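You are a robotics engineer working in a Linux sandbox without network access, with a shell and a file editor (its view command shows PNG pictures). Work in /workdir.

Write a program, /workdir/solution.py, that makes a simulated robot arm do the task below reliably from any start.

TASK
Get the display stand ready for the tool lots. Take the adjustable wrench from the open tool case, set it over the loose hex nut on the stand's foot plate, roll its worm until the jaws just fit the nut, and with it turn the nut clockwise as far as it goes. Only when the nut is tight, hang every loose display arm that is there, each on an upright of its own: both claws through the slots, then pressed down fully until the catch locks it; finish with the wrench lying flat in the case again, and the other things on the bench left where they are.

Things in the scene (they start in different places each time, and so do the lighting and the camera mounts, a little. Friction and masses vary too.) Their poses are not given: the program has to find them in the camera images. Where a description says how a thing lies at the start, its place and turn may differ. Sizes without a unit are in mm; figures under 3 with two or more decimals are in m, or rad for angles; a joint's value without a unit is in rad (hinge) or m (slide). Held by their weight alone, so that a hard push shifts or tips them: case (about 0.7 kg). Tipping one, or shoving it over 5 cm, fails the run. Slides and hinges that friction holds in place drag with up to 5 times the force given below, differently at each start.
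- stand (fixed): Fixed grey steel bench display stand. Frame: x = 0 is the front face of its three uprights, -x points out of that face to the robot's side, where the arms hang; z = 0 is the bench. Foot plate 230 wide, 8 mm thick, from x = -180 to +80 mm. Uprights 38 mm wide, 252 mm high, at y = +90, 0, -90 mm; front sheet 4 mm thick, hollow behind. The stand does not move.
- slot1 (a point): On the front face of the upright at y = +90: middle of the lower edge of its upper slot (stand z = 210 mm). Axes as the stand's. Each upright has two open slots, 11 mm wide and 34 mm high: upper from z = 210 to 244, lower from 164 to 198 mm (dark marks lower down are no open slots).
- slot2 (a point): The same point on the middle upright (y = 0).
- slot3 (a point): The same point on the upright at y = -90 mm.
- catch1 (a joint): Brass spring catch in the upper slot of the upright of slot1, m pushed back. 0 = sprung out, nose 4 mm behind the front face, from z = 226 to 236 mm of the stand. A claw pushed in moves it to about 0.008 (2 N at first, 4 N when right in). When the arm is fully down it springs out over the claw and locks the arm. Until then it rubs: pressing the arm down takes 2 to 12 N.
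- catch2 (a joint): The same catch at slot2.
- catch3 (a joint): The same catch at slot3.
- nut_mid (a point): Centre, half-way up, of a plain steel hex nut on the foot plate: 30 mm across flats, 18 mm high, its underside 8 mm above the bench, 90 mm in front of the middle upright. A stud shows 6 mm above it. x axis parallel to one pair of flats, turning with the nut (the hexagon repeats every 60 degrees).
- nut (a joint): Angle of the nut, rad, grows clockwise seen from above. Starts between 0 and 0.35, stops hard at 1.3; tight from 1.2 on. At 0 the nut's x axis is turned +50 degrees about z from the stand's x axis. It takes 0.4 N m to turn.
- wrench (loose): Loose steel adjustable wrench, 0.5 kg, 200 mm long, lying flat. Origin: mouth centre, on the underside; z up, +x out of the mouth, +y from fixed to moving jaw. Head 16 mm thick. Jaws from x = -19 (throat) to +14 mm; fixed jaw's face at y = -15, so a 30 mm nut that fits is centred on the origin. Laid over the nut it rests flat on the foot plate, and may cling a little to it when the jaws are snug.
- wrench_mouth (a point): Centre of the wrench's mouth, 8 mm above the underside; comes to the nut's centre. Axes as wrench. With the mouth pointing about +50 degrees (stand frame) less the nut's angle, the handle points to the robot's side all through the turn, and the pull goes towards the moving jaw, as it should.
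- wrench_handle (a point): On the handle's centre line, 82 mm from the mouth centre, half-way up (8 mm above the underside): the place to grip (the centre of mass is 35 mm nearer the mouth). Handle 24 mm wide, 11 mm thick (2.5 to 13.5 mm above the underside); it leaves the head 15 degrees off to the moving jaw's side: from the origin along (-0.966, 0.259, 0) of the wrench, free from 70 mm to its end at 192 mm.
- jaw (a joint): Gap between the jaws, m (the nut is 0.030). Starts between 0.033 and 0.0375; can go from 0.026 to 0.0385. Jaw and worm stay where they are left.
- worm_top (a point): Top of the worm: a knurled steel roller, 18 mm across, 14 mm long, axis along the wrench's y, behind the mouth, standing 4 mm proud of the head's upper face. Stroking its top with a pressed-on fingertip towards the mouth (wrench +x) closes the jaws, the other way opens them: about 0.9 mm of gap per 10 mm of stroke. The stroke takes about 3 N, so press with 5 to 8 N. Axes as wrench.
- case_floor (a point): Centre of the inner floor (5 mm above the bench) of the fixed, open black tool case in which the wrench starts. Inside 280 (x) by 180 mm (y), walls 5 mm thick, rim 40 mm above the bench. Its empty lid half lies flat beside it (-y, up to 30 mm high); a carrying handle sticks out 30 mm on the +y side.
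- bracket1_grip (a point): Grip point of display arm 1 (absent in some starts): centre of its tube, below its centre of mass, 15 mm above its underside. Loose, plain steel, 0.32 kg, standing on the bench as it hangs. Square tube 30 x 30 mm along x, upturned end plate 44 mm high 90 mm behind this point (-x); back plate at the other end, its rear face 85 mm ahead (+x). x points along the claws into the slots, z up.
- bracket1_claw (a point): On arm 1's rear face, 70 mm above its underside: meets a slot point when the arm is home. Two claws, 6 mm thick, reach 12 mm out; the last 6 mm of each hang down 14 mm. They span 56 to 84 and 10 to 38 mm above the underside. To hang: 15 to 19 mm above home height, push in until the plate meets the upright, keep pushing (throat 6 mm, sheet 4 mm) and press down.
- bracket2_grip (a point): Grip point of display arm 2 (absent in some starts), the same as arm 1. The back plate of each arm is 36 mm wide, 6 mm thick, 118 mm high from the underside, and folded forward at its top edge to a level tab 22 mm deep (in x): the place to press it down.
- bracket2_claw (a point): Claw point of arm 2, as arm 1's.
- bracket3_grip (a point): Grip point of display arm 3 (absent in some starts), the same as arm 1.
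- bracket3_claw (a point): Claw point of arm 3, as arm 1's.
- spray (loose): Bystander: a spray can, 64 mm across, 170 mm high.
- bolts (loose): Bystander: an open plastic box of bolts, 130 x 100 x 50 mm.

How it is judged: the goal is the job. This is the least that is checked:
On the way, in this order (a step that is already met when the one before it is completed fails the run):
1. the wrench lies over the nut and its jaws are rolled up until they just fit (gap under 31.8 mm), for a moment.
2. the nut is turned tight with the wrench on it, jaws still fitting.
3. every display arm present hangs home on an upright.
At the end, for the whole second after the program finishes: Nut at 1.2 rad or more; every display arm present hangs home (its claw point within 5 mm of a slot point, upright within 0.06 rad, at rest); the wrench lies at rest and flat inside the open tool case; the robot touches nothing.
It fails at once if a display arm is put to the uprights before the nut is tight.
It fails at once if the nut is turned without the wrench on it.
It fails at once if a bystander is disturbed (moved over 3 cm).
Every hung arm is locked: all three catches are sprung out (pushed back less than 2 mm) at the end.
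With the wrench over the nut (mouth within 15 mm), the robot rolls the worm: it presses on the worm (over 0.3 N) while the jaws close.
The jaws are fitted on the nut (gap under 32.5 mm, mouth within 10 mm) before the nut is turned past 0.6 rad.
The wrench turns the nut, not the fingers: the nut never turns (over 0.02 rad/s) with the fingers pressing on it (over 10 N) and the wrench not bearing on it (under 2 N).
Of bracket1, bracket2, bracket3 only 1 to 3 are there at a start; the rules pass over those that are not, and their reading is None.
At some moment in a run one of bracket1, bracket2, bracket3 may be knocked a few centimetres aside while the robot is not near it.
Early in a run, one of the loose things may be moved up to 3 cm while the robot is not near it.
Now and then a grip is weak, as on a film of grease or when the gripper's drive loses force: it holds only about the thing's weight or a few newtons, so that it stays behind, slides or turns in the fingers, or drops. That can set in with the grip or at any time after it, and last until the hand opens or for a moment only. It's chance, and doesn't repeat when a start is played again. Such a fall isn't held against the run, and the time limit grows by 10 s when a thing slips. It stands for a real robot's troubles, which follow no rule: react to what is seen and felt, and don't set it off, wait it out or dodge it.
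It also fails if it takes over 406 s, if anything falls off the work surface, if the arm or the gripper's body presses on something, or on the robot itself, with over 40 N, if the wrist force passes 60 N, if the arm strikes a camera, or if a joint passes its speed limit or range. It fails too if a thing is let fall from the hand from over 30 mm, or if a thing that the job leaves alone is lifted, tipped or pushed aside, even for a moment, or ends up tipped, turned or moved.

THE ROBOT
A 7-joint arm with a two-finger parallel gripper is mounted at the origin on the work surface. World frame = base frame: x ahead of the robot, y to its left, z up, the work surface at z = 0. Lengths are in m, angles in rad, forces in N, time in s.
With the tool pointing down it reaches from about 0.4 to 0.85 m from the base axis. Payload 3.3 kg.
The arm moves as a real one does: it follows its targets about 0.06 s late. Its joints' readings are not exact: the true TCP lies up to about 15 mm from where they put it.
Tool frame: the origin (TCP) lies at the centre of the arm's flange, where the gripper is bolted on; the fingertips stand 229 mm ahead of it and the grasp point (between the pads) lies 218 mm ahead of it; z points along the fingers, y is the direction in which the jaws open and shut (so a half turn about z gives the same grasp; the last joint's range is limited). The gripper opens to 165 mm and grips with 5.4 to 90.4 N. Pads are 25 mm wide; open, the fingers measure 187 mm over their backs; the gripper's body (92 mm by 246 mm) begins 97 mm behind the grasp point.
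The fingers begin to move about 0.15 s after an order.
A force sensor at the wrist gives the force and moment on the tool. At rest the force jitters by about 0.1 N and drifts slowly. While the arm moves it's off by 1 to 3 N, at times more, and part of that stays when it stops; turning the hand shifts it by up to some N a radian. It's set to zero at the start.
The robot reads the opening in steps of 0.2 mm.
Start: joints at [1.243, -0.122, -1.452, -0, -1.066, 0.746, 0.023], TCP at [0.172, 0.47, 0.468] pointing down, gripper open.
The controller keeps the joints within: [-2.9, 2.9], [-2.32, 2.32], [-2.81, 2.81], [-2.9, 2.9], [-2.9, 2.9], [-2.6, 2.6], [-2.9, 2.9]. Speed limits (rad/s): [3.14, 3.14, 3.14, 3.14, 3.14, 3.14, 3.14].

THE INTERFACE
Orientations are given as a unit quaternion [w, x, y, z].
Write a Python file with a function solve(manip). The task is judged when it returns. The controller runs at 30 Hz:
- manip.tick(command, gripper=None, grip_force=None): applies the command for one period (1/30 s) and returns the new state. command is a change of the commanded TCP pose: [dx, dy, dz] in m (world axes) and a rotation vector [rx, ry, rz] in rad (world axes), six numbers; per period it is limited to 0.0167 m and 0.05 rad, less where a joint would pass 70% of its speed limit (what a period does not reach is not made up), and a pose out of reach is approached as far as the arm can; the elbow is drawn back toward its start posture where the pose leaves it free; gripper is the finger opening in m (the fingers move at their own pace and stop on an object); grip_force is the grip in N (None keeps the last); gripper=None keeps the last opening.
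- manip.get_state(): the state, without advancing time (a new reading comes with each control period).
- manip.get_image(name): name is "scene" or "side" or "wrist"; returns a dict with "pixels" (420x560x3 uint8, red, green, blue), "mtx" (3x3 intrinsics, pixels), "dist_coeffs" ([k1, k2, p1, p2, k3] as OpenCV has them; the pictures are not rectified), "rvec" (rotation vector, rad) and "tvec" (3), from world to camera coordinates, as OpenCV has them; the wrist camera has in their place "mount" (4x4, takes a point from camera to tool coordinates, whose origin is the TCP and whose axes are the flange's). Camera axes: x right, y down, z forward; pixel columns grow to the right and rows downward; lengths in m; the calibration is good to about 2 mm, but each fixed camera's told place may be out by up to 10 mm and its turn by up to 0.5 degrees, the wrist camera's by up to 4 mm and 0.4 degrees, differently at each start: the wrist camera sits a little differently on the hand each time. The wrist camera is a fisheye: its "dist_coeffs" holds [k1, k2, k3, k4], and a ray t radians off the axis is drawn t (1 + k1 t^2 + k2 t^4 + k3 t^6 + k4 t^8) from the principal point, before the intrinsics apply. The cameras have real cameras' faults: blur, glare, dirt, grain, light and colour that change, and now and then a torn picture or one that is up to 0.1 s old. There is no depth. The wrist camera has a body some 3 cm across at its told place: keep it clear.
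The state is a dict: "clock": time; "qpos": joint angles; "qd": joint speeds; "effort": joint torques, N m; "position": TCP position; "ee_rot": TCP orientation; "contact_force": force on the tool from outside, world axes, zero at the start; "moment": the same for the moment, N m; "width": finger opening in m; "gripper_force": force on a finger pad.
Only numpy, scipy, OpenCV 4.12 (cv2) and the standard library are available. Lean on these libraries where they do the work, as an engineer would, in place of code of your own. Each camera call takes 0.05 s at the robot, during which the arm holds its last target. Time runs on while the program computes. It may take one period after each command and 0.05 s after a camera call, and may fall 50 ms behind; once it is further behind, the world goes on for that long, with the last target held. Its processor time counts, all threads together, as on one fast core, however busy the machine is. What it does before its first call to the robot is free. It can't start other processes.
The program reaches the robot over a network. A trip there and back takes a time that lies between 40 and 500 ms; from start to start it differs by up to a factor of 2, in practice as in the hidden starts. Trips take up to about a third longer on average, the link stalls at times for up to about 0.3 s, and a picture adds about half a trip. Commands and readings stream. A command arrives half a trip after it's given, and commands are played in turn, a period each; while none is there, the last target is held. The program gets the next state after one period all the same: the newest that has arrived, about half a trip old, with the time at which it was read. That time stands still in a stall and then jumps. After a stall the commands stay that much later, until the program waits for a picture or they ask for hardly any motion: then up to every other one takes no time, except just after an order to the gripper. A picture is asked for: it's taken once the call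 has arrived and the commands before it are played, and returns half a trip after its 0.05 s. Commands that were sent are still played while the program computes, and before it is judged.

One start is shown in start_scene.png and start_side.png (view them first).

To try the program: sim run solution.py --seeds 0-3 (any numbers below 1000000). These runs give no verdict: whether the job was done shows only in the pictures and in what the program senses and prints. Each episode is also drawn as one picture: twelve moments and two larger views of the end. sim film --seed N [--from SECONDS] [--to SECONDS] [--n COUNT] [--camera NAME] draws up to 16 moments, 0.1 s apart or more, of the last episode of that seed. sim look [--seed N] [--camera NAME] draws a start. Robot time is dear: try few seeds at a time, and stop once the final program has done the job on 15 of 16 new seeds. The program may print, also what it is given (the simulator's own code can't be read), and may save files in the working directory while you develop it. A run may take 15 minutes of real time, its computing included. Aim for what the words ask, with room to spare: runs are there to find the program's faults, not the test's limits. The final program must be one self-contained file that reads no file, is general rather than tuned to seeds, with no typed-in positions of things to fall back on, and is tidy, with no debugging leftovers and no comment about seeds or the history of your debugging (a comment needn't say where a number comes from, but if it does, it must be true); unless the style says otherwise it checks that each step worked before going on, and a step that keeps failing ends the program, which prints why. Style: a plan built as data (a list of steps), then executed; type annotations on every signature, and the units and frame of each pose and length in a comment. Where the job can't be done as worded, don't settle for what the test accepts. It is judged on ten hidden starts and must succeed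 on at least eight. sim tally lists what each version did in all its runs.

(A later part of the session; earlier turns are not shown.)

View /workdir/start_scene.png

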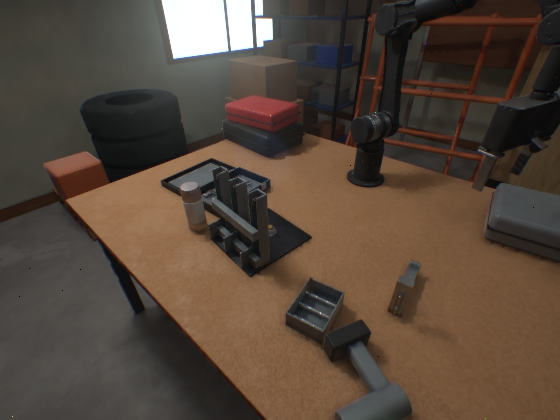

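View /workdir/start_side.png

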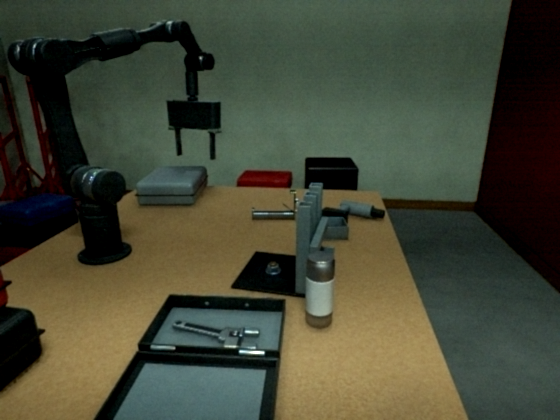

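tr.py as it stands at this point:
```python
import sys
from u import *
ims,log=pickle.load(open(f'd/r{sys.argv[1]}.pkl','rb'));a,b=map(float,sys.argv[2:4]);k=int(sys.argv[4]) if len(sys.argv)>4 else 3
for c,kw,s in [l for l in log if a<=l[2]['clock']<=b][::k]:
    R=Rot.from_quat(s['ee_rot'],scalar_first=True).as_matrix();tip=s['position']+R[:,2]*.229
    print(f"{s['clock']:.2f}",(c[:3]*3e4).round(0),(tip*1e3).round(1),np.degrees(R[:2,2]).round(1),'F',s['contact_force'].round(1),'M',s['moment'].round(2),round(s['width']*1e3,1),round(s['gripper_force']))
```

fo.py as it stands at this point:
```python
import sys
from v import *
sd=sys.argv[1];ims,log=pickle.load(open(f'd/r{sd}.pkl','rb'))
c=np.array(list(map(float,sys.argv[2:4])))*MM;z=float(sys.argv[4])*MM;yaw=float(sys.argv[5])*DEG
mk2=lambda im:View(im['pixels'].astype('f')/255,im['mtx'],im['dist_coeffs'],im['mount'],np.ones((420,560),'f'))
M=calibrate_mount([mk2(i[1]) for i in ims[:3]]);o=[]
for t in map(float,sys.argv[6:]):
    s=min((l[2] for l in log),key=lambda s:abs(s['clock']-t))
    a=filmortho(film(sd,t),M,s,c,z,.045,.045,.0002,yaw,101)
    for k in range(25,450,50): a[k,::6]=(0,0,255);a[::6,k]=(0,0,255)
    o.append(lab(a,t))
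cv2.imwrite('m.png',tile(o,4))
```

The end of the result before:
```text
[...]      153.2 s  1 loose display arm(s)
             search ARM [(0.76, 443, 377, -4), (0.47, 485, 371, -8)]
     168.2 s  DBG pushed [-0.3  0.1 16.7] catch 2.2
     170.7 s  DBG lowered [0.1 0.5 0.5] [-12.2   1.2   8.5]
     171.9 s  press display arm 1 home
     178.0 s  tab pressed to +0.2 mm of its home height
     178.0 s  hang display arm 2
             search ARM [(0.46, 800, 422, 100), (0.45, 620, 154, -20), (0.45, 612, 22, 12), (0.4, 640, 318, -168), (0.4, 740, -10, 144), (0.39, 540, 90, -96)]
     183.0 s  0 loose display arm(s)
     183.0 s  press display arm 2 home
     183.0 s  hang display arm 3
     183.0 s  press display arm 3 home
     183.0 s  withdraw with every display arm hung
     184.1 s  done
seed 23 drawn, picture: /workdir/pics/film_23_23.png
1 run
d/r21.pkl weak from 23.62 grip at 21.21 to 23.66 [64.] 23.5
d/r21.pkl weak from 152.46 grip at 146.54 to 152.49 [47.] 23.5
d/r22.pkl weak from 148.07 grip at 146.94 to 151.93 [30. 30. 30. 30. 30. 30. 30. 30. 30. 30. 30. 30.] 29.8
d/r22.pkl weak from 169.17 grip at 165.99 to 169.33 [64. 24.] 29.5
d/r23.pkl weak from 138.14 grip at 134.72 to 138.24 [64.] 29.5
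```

```bash
cd /workdir && grep -n "fit " d/out22.txt | head -8; python3 tr.py 22 30 51 6 | cut -c1-130; python3 fo.py 22 573 13 24 42 33.5 36.5 40 43.5 47 51
```

View /workdir/m.png

```text
8:             fit STAND 0.64 moved [0.5, -0.7, 0.4, -0.4, 0.1, -0.5]
11:             fit CASE 0.46 moved [0.6, 0.8, -1.6, 0.2, 0.0, 0.9]
14:             fit WRENCH 0.49 moved [0.1, -0.1, 0.0, 0.0, -0.0, -0.3]
16:             fit WRENCH 0.48 moved [-0.6, -0.0, 0.1, -0.0, -0.0, 0.4]
17:             fit WRENCH 0.3 moved [2.2, 0.2, 0.1, -0.0, 0.0, -0.0]
18:             fit STUD 0.7 moved [-2.2, 0.5, -0.0, -0.0, -0.0, -0.0]
19:      51.3 s  fit the jaws
27:             fit WRENCH 0.43 moved [-0.0, -1.6, 0.0, 0.0, -0.0, -0.3]
30.00 [12. 11.  0.] [463.1 -54.9  20. ] [-0. -0.] F [-0.7 -0.1 -5.1] M [-0.14  0.23 -0.01] 23.6 83
30.20 [12. 11.  0.] [465.4 -53.5  20. ] [-0. -0.] F [ 0.2 -0.1 -4.3] M [-0.12  0.17  0.  ] 23.6 83
30.38 [12. 11.  0.] [467.7 -50.7  20. ] [-0. -0.] F [-0.5 -0.3 -4.9] M [-0.13  0.2  -0.02] 23.6 83
30.60 [12. 11.  0.] [470.3 -47.9  20. ] [-0. -0.] F [ 0.  -0.2 -5. ] M [-0.16  0.18 -0.02] 23.6 83
30.78 [12. 11.  0.] [471.9 -46.   19.9] [-0.1 -0. ] F [-2.  -1.  -4.4] M [-0.32  0.43 -0.09] 23.6 83
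30.99 [12. 11.  0.] [472.8 -45.5  19.7] [-0.3 -0.2] F [-4.3 -4.8 -4.1] M [-1.23  1.04 -0.28] 23.5 83
31.19 [-43. -23.   0.] [472.7 -44.9  19.3] [-0.6 -0.3] F [-7.  -8.3 -3. ] M [-1.92  1.61 -0.42] 23.5 83
31.39 [-5. -6.  0.] [472.6 -44.5  19.1] [-0.8 -0.4] F [-8.7 -9.4 -1.5] M [-2.26  1.98 -0.51] 23.5 83
31.59 [-30. -33.   0.] [472.7 -45.8  20.6] [-0.1 -0.3] F [-0.5 -3.3 -5.9] M [-0.89  0.46 -0.23] 23.5 83
31.80 [0. 0. 0.] [471.5 -45.7  20.6] [0.4 0. ] F [ 1.9 -2.7 -5.8] M [-0.72 -0.06 -0.25] 23.5 83
31.98 [0. 0. 0.] [462.  -48.4  20.2] [-0.1  0.2] F [-0.6  0.1 -6.2] M [-0.05  0.36  0.02] 23.6 83
32.19 [0. 0. 0.] [460.5 -53.6  20.2] [-0.1  0.1] F [-0.4 -0.5 -5.1] M [-0.17  0.19 -0.03] 23.6 83
32.40 [12. 11.  0.] [460.5 -53.7  20.1] [-0.1  0.1] F [-0.3 -0.6 -5.5] M [-0.15  0.19 -0.02] 23.6 83
32.60 [12. 11.  0.] [460.6 -53.5  19.9] [-0.1  0. ] F [-0.2 -0.8 -4.7] M [-0.16  0.18 -0.01] 23.6 83
32.79 [12. 11.  0.] [462.8 -51.1  19.3] [-0.1  0. ] F [-0.9 -0.  -4.2] M [-0.15  0.19 -0.01] 23.6 83
33.00 [12. 11.  0.] [466.2 -48.5  19.8] [-0.  0.] F [-0.1 -0.5 -5.3] M [-0.14  0.18 -0.01] 23.6 83
33.17 [12. 11.  0.] [468.4 -46.6  19.9] [-0.  0.] F [-0.4 -0.1 -5.3] M [-0.16  0.18  0.  ] 23.6 83
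33.39 [12. 11.  0.] [469.6 -45.2  19.7] [-0.2 -0.1] F [-2.6 -2.3 -4.2] M [-0.64  0.68 -0.13] 23.6 83
33.60 [-7. -4. -0.] [470.9 -44.8  19.5] [-0.4 -0.3] F [-4.9 -6.1 -4.2] M [-1.54  1.23 -0.37] 23.5 83
33.80 [-42. -22.  -0.] [470.8 -44.2  19.2] [-0.7 -0.4] F [-7.8 -8.6 -2.3] M [-2.13  1.78 -0.52] 23.5 83
34.00 [ -4. -22.   0.] [470.9 -45.2  20.3] [-0.2 -0.3] F [-2.6 -3.6 -5.9] M [-0.98  0.71 -0.26] 23.5 83
34.18 [ -7. -41.   0.] [469.3 -45.1  20.9] [ 0.3 -0.1] F [ 0.2 -2.1 -5.1] M [-0.71  0.15 -0.27] 23.5 83
34.40 [0. 0. 0.] [464.9 -48.8  20.3] [-0.   0.2] F [-1.3  0.1 -5.6] M [-0.09  0.31 -0.  ] 23.6 83
34.59 [0. 0. 0.] [463.3 -57.2  20.1] [-0.1  0. ] F [ 0.  -2.  -4.8] M [-0.49  0.21 -0.02] 23.6 83
34.78 [0. 0. 0.] [463.3 -55.9  20.1] [-0.1  0. ] F [-0.3 -0.2 -5.6] M [-0.13  0.17  0.  ] 23.6 83
34.99 [12. 11.  0.] [463.6 -55.5  20. ] [-0.  0.] F [ 0.1  0.1 -5.5] M [-0.12  0.18  0.01] 23.6 83
35.20 [12. 11.  0.] [463.6 -55.5  20. ] [-0.  0.] F [-0.  -0.2 -5.6] M [-0.14  0.18  0.  ] 23.6 83
35.40 [12. 11.  0.] [464.3 -54.8  19.2] [-0.1  0. ] F [-0.1  0.  -5.8] M [-0.13  0.2  -0.  ] 23.6 83
35.59 [12. 11.  0.] [468.  -52.6  19.7] [-0.  0.] F [-0.2  0.3 -4.7] M [-0.16  0.17 -0.01] 23.6 83
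35.79 [12. 11.  0.] [470.8 -49.8  19.9] [-0.  0.] F [-0.3  0.3 -5.9] M [-0.13  0.17 -0.01] 23.6 83
35.98 [12. 11.  0.] [473.2 -47.5  19.9] [-0.  0.] F [-0.3 -0.  -4.9] M [-0.13  0.17 -0.01] 23.6 83
36.20 [12. 11.  0.] [474.2 -46.4  19.7] [-0.2 -0.1] F [-2.8 -2.3 -4.3] M [-0.64  0.7  -0.13] 23.6 83
36.40 [-30. -16.   0.] [475.2 -46.   19.5] [-0.4 -0.3] F [-5.6 -6.  -4.4] M [-1.47  1.29 -0.34] 23.5 83
36.58 [-30. -16.   0.] [483.  -40.3  20.3] [0.4 0. ] F [ 2.7  0.4 -3.2] M [-0.13 -0.18 -0.04] 23.6 83
36.79 [  2. -66.   0.] [478.6 -43.9  21.5] [0.6 0. ] F [ 4.  -0.6 -4.3] M [-0.36 -0.77 -0.26] 23.5 83
36.97 [  1. -36.   0.] [466.8 -46.9  19.9] [-0.4  0. ] F [-2.6  0.  -5.5] M [-0.18  0.56 -0.01] 23.6 83
37.20 [0. 0. 0.] [465.6 -60.5  19. ] [-0.4  0.1] F [-0.8  0.  -4.6] M [-0.19  0.15 -0.  ] 23.6 83
37.38 [0. 0. 0.] [466.3 -65.4  19.2] [-0.4  0.1] F [-0.   1.5 -4.7] M [-0.04  0.13 -0.02] 23.6 83
37.60 [0. 0. 0.] [468.9 -64.8  19.8] [-0.1  0.1] F [-0.3 -0.8 -5. ] M [-0.23  0.17 -0.01] 23.6 83
37.80 [11. 12.  0.] [469.4 -65.5  19.9] [-0.1  0. ] F [-0.3  0.2 -4.7] M [-0.19  0.19 -0.03] 23.6 83
38.00 [11. 12.  0.] [469.9 -65.8  19.9] [-0.1  0. ] F [-0.5 -0.1 -4.4] M [-0.19  0.23  0.  ] 23.6 83
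38.20 [11. 12.  0.] [472.2 -64.7  20. ] [ 0. -0.] F [-0.3 -0.9 -4.3] M [-0.17  0.17 -0.01] 23.6 83
38.40 [11. 12.  0.] [474.4 -61.5  20. ] [ 0. -0.] F [-0.3 -0.5 -5. ] M [-0.17  0.2  -0.01] 23.6 83
38.60 [11. 12.  0.] [476.4 -58.7  20. ] [-0. -0.] F [-0.8 -0.9 -5. ] M [-0.16  0.17 -0.  ] 23.6 83
38.79 [11. 12.  0.] [477.9 -56.4  20. ] [-0.1 -0. ] F [-2.1 -2.1 -4.8] M [-0.57  0.45 -0.12] 23.6 83
38.98 [11. 12.  0.] [478.4 -56.2  19.8] [-0.3 -0.2] F [-3.4 -4.4 -3.8] M [-1.2   0.95 -0.23] 23.5 83
39.19 [-41. -27.   0.] [478.3 -55.4  19.4] [-0.6 -0.3] F [-6.5 -8.8 -2.8] M [-2.05  1.58 -0.38] 23.5 83
39.40 [-12.   9.   0.] [478.4 -56.1  20.2] [-0.4 -0.3] F [-3.8 -4.2 -5.4] M [-1.12  0.95 -0.18] 23.6 83
39.60 [-69.  53.   0.] [477.3 -56.4  20.7] [0.3 0. ] F [-0.5 -1.5 -4.8] M [-0.5   0.18 -0.13] 23.6 83
39.80 [0. 0. 0.] [468.2 -50.6  20.5] [0.3 0.1] F [ 0.2  0.2 -6. ] M [-0.16  0.15 -0.01] 23.6 83
40.00 [0. 0. 0.] [456.1 -40.8  20.5] [-0.1  0.2] F [-1.6  2.4 -5.1] M [ 0.19  0.32 -0.01] 23.6 83
40.19 [0. 0. 0.] [456.4 -41.8  20.3] [0.  0.1] F [-0.1 -0.  -4.8] M [-0.13  0.2  -0.01] 23.6 83
40.27 [13. 10.  0.] [456.2 -42.2  20.2] [-0.   0.1] F [-0.1 -0.1 -5.1] M [-0.13  0.21 -0.  ] 23.6 83
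40.58 [13. 10.  0.] [455.9 -43.6  20. ] [-0.  0.] F [ 0.1 -0.2 -4.8] M [-0.15  0.2   0.01] 23.6 83
40.80 [13. 10.  0.] [456.8 -43.3  19.2] [-0.1  0. ] F [-0.3 -1.1 -5.4] M [-0.09  0.2   0.  ] 23.6 83
40.99 [13. 10.  0.] [460.7 -40.7  19.8] [-0. -0.] F [ 0.4  0.5 -4.9] M [-0.11  0.19 -0.01] 23.6 83
41.20 [13. 10.  0.] [462.9 -38.2  19.9] [-0. -0.] F [-0.4 -0.2 -4.6] M [-0.1   0.19 -0.02] 23.6 83
41.40 [13. 10.  0.] [465.8 -36.3  20. ] [-0. -0.] F [-0.6  0.2 -4.8] M [-0.12  0.21 -0.03] 23.6 83
41.59 [13. 10.  0.] [467.4 -35.1  19.8] [-0.1 -0. ] F [-1.4 -2.3 -4.8] M [-0.45  0.4  -0.05] 23.6 83
41.80 [13. 10.  0.] [469.2 -35.   19.7] [-0.2 -0.2] F [-2.9 -4.4 -4.7] M [-1.07  1.   -0.27] 23.5 83
41.98 [-44. -17.   0.] [469.2 -34.3  19.3] [-0.5 -0.3] F [-6.2 -6.9 -3.6] M [-1.7   1.54 -0.48] 23.5 83
42.19 [-8. -3.  0.] [469.2 -34.   19.1] [-0.7 -0.3] F [-8.  -7.7 -2.8] M [-1.92  1.86 -0.52] 23.5 83
42.39 [-17. -74.   0.] [469.2 -34.6  20.6] [ 0.  -0.2] F [ 0.4 -2.8 -5.4] M [-0.48  0.27  0.  ] 23.5 84
42.60 [0. 0. 0.] [467.  -34.6  20.8] [0.4 0. ] F [ 0.  -0.3 -6.1] M [-0.26  0.13 -0.13] 23.5 85
42.79 [0. 0. 0.] [461.4 -45.6  20.5] [0.  0.1] F [-1.9  1.6 -6.2] M [-0.16  0.27  0.  ] 23.5 85
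43.00 [0. 0. 0.] [460.5 -50.1  20.4] [0.  0.1] F [-0.1  1.5 -5.3] M [ 0.03  0.18 -0.01] 23.5 85
43.20 [0. 0. 0.] [459.9 -50.5  20.1] [-0.   0.1] F [ 0.1  0.2 -5.1] M [-0.14  0.18 -0.01] 23.5 85
43.39 [0. 0. 0.] [459.6 -51.8  20.1] [-0.  0.] F [-0.1 -0.3 -5. ] M [-0.14  0.19  0.  ] 23.5 85
43.59 [12. 11.  0.] [459.5 -52.3  20. ] [-0.  0.] F [ 0.1 -0.1 -5. ] M [-0.15  0.18 -0.01] 23.5 85
43.80 [12. 11.  0.] [459.3 -52.2  19.6] [-0.1  0. ] F [-0.4 -0.2 -5.3] M [-0.13  0.21 -0.01] 23.5 85
43.98 [12. 11.  0.] [461.7 -50.2  19.4] [-0.1 -0. ] F [-0.  0. -6.] M [-0.13  0.16 -0.02] 23.5 85
44.19 [12. 11.  0.] [465.1 -47.2  19.9] [-0. -0.] F [-0.5  0.4 -5.2] M [-0.14  0.2  -0.  ] 23.5 85
44.39 [12. 11.  0.] [467.7 -44.7  19.9] [-0. -0.] F [-0.3 -0.1 -5.1] M [-0.16  0.18 -0.02] 23.5 85
44.58 [12. 11.  0.] [468.9 -43.1  19.8] [-0.2 -0. ] F [-2.3 -2.2 -3.9] M [-0.63  0.57 -0.16] 23.5 85
44.79 [-20. -11.   0.] [470.  -42.8  19.6] [-0.3 -0.2] F [-4.8 -5.8 -3.2] M [-1.4   1.15 -0.35] 23.5 85
44.99 [-38. -20.   0.] [469.9 -42.3  19.4] [-0.6 -0.3] F [-8.  -7.8 -1. ] M [-1.95  1.65 -0.48] 23.5 85
45.20 [  2. -41.   0.] [469.9 -43.3  20.5] [-0.1 -0.3] F [-0.6 -1.9 -5.8] M [-0.79  0.46 -0.22] 23.5 85
45.39 [  2. -41.   0.] [468.2 -43.2  20.8] [0.4 0. ] F [ 0.2 -0.7 -4.9] M [-0.44  0.09 -0.2 ] 23.5 85
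45.52 [0. 0. 0.] [465.4 -45.6  20.6] [0.  0.2] F [-1.3  3.1 -5.5] M [ 0.24  0.28 -0.  ] 23.5 85
45.80 [0. 0. 0.] [463.3 -58.7  19.6] [-0.1  0. ] F [-0.4  2.1 -5.5] M [ 0.18  0.15 -0.  ] 23.5 85
46.00 [0. 0. 0.] [463.6 -57.3  19.5] [-0.1  0. ] F [-0.3  0.4 -5.5] M [-0.12  0.17 -0.02] 23.5 85
46.20 [12. 11.  0.] [464.3 -57.7  19.8] [-0.1  0. ] F [-0.3  0.6 -4.8] M [-0.13  0.18 -0.02] 23.5 85
46.39 [12. 11.  0.] [464.6 -57.7  19.9] [-0.1  0. ] F [-0.6  0.4 -4.7] M [-0.13  0.25 -0.03] 23.5 85
46.60 [12. 11.  0.] [467.4 -57.1  20. ] [0. 0.] F [-0.2  0.3 -5.4] M [-0.12  0.18 -0.01] 23.5 85
46.79 [12. 11.  0.] [469.5 -54.3  20. ] [-0.  0.] F [-0.   0.2 -4.6] M [-0.14  0.19 -0.01] 23.5 85
47.00 [12. 11.  0.] [472.  -51.6  20. ] [-0.  0.] F [-0.3  0.4 -4.8] M [-0.14  0.2   0.  ] 23.5 85
47.19 [12. 11.  0.] [474.1 -49.5  20. ] [-0.  0.] F [-0.3 -0.5 -5.1] M [-0.15  0.2  -0.01] 23.5 85
47.40 [12. 11.  0.] [476.6 -47.3  20. ] [-0.  0.] F [ 0.   0.6 -4.6] M [-0.14  0.18 -0.02] 23.5 85
47.60 [12. 11.  0.] [478.9 -45.2  20. ] [-0.  0.] F [ 0.1 -0.1 -5.2] M [-0.13  0.18 -0.01] 23.5 85
47.80 [12. 11.  0.] [481.2 -43.1  20. ] [-0.  0.] F [-0.6 -0.2 -5.2] M [-0.13  0.18 -0.02] 23.5 85
47.98 [12. 11.  0.] [483.2 -41.3  20. ] [-0.  0.] F [-0.1 -0.  -5.5] M [-0.13  0.21 -0.02] 23.5 85
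48.19 [12. 11.  0.] [485.7 -39.   20. ] [-0.  0.] F [-0.2 -0.3 -5.3] M [-0.14  0.2  -0.02] 23.5 85
48.40 [12. 11.  0.] [488.2 -36.8  20. ] [-0.  0.] F [-0.4  0.1 -5.4] M [-0.15  0.2  -0.02] 23.5 85
48.59 [12. 11.  0.] [490.4 -34.7  20. ] [-0. -0.] F [-0.8 -0.1 -4.9] M [-0.14  0.19 -0.03] 23.5 85
48.80 [12. 11.  0.] [492.9 -32.5  20. ] [-0.  0.] F [-0.3  0.2 -4.6] M [-0.14  0.19 -0.03] 23.5 85
49.00 [12. 11.  0.] [494.7 -30.8  20. ] [-0.1 -0. ] F [-1.6 -0.9 -3.8] M [-0.37  0.45 -0.01] 23.5 85
49.20 [0. 0. 0.] [494.8 -30.7  19.8] [-0.4 -0.2] F [-5.8 -3.9 -2.1] M [-0.97  1.32 -0.07] 23.5 85
49.40 [-32. -20. -16.] [494.8 -30.3  19.7] [-0.7 -0.4] F [-10.   -7.7   0.7] M [-1.77  2.03 -0.16] 23.5 85
49.59 [0. 0. 0.] [494.9 -30.6  19.5] [-0.6 -0.4] F [-6.7 -3.9 -0.2] M [-0.96  1.39 -0.05] 23.5 85
49.79 [0. 0. 0.] [494.5 -30.6  16.8] [ 0.  -0.1] F [-1.  -2.2 -4.5] M [-0.62  0.33 -0.1 ] 23.5 85
49.98 [0. 0. 0.] [493.7 -29.8  16.1] [0. 0.] F [-0.4 -1.1 -4.6] M [-0.39  0.25 -0.06] 23.5 85
50.17 [0. 0. 0.] [493.4 -29.7  16.1] [0.1 0.1] F [ 0.1  0.4 -5.1] M [-0.13  0.18 -0.01] 23.5 85
50.40 [0. 0. 0.] [493.3 -30.   16.2] [0.1 0. ] F [-1.6  0.4 -0. ] M [-0.01  0.06 -0.01] 25.6 0
50.57 [0. 0. 0.] [494.8 -30.2  16.7] [0.3 0. ] F [-0.4 -0.2  0.2] M [-0.04  0.04 -0.02] 48.5 0
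50.79 [0. 0. 0.] [494.2 -30.4  16.8] [0.2 0. ] F [-0.2  0.1  0.3] M [-0.05  0.01 -0.  ] 50.0 0
51.00 [  0.   0. 109.] [493.3 -30.5  16.8] [0.1 0. ] F [-0.3 -0.3  0.3] M [-0.04  0.02 -0.01] 50.0 0
```

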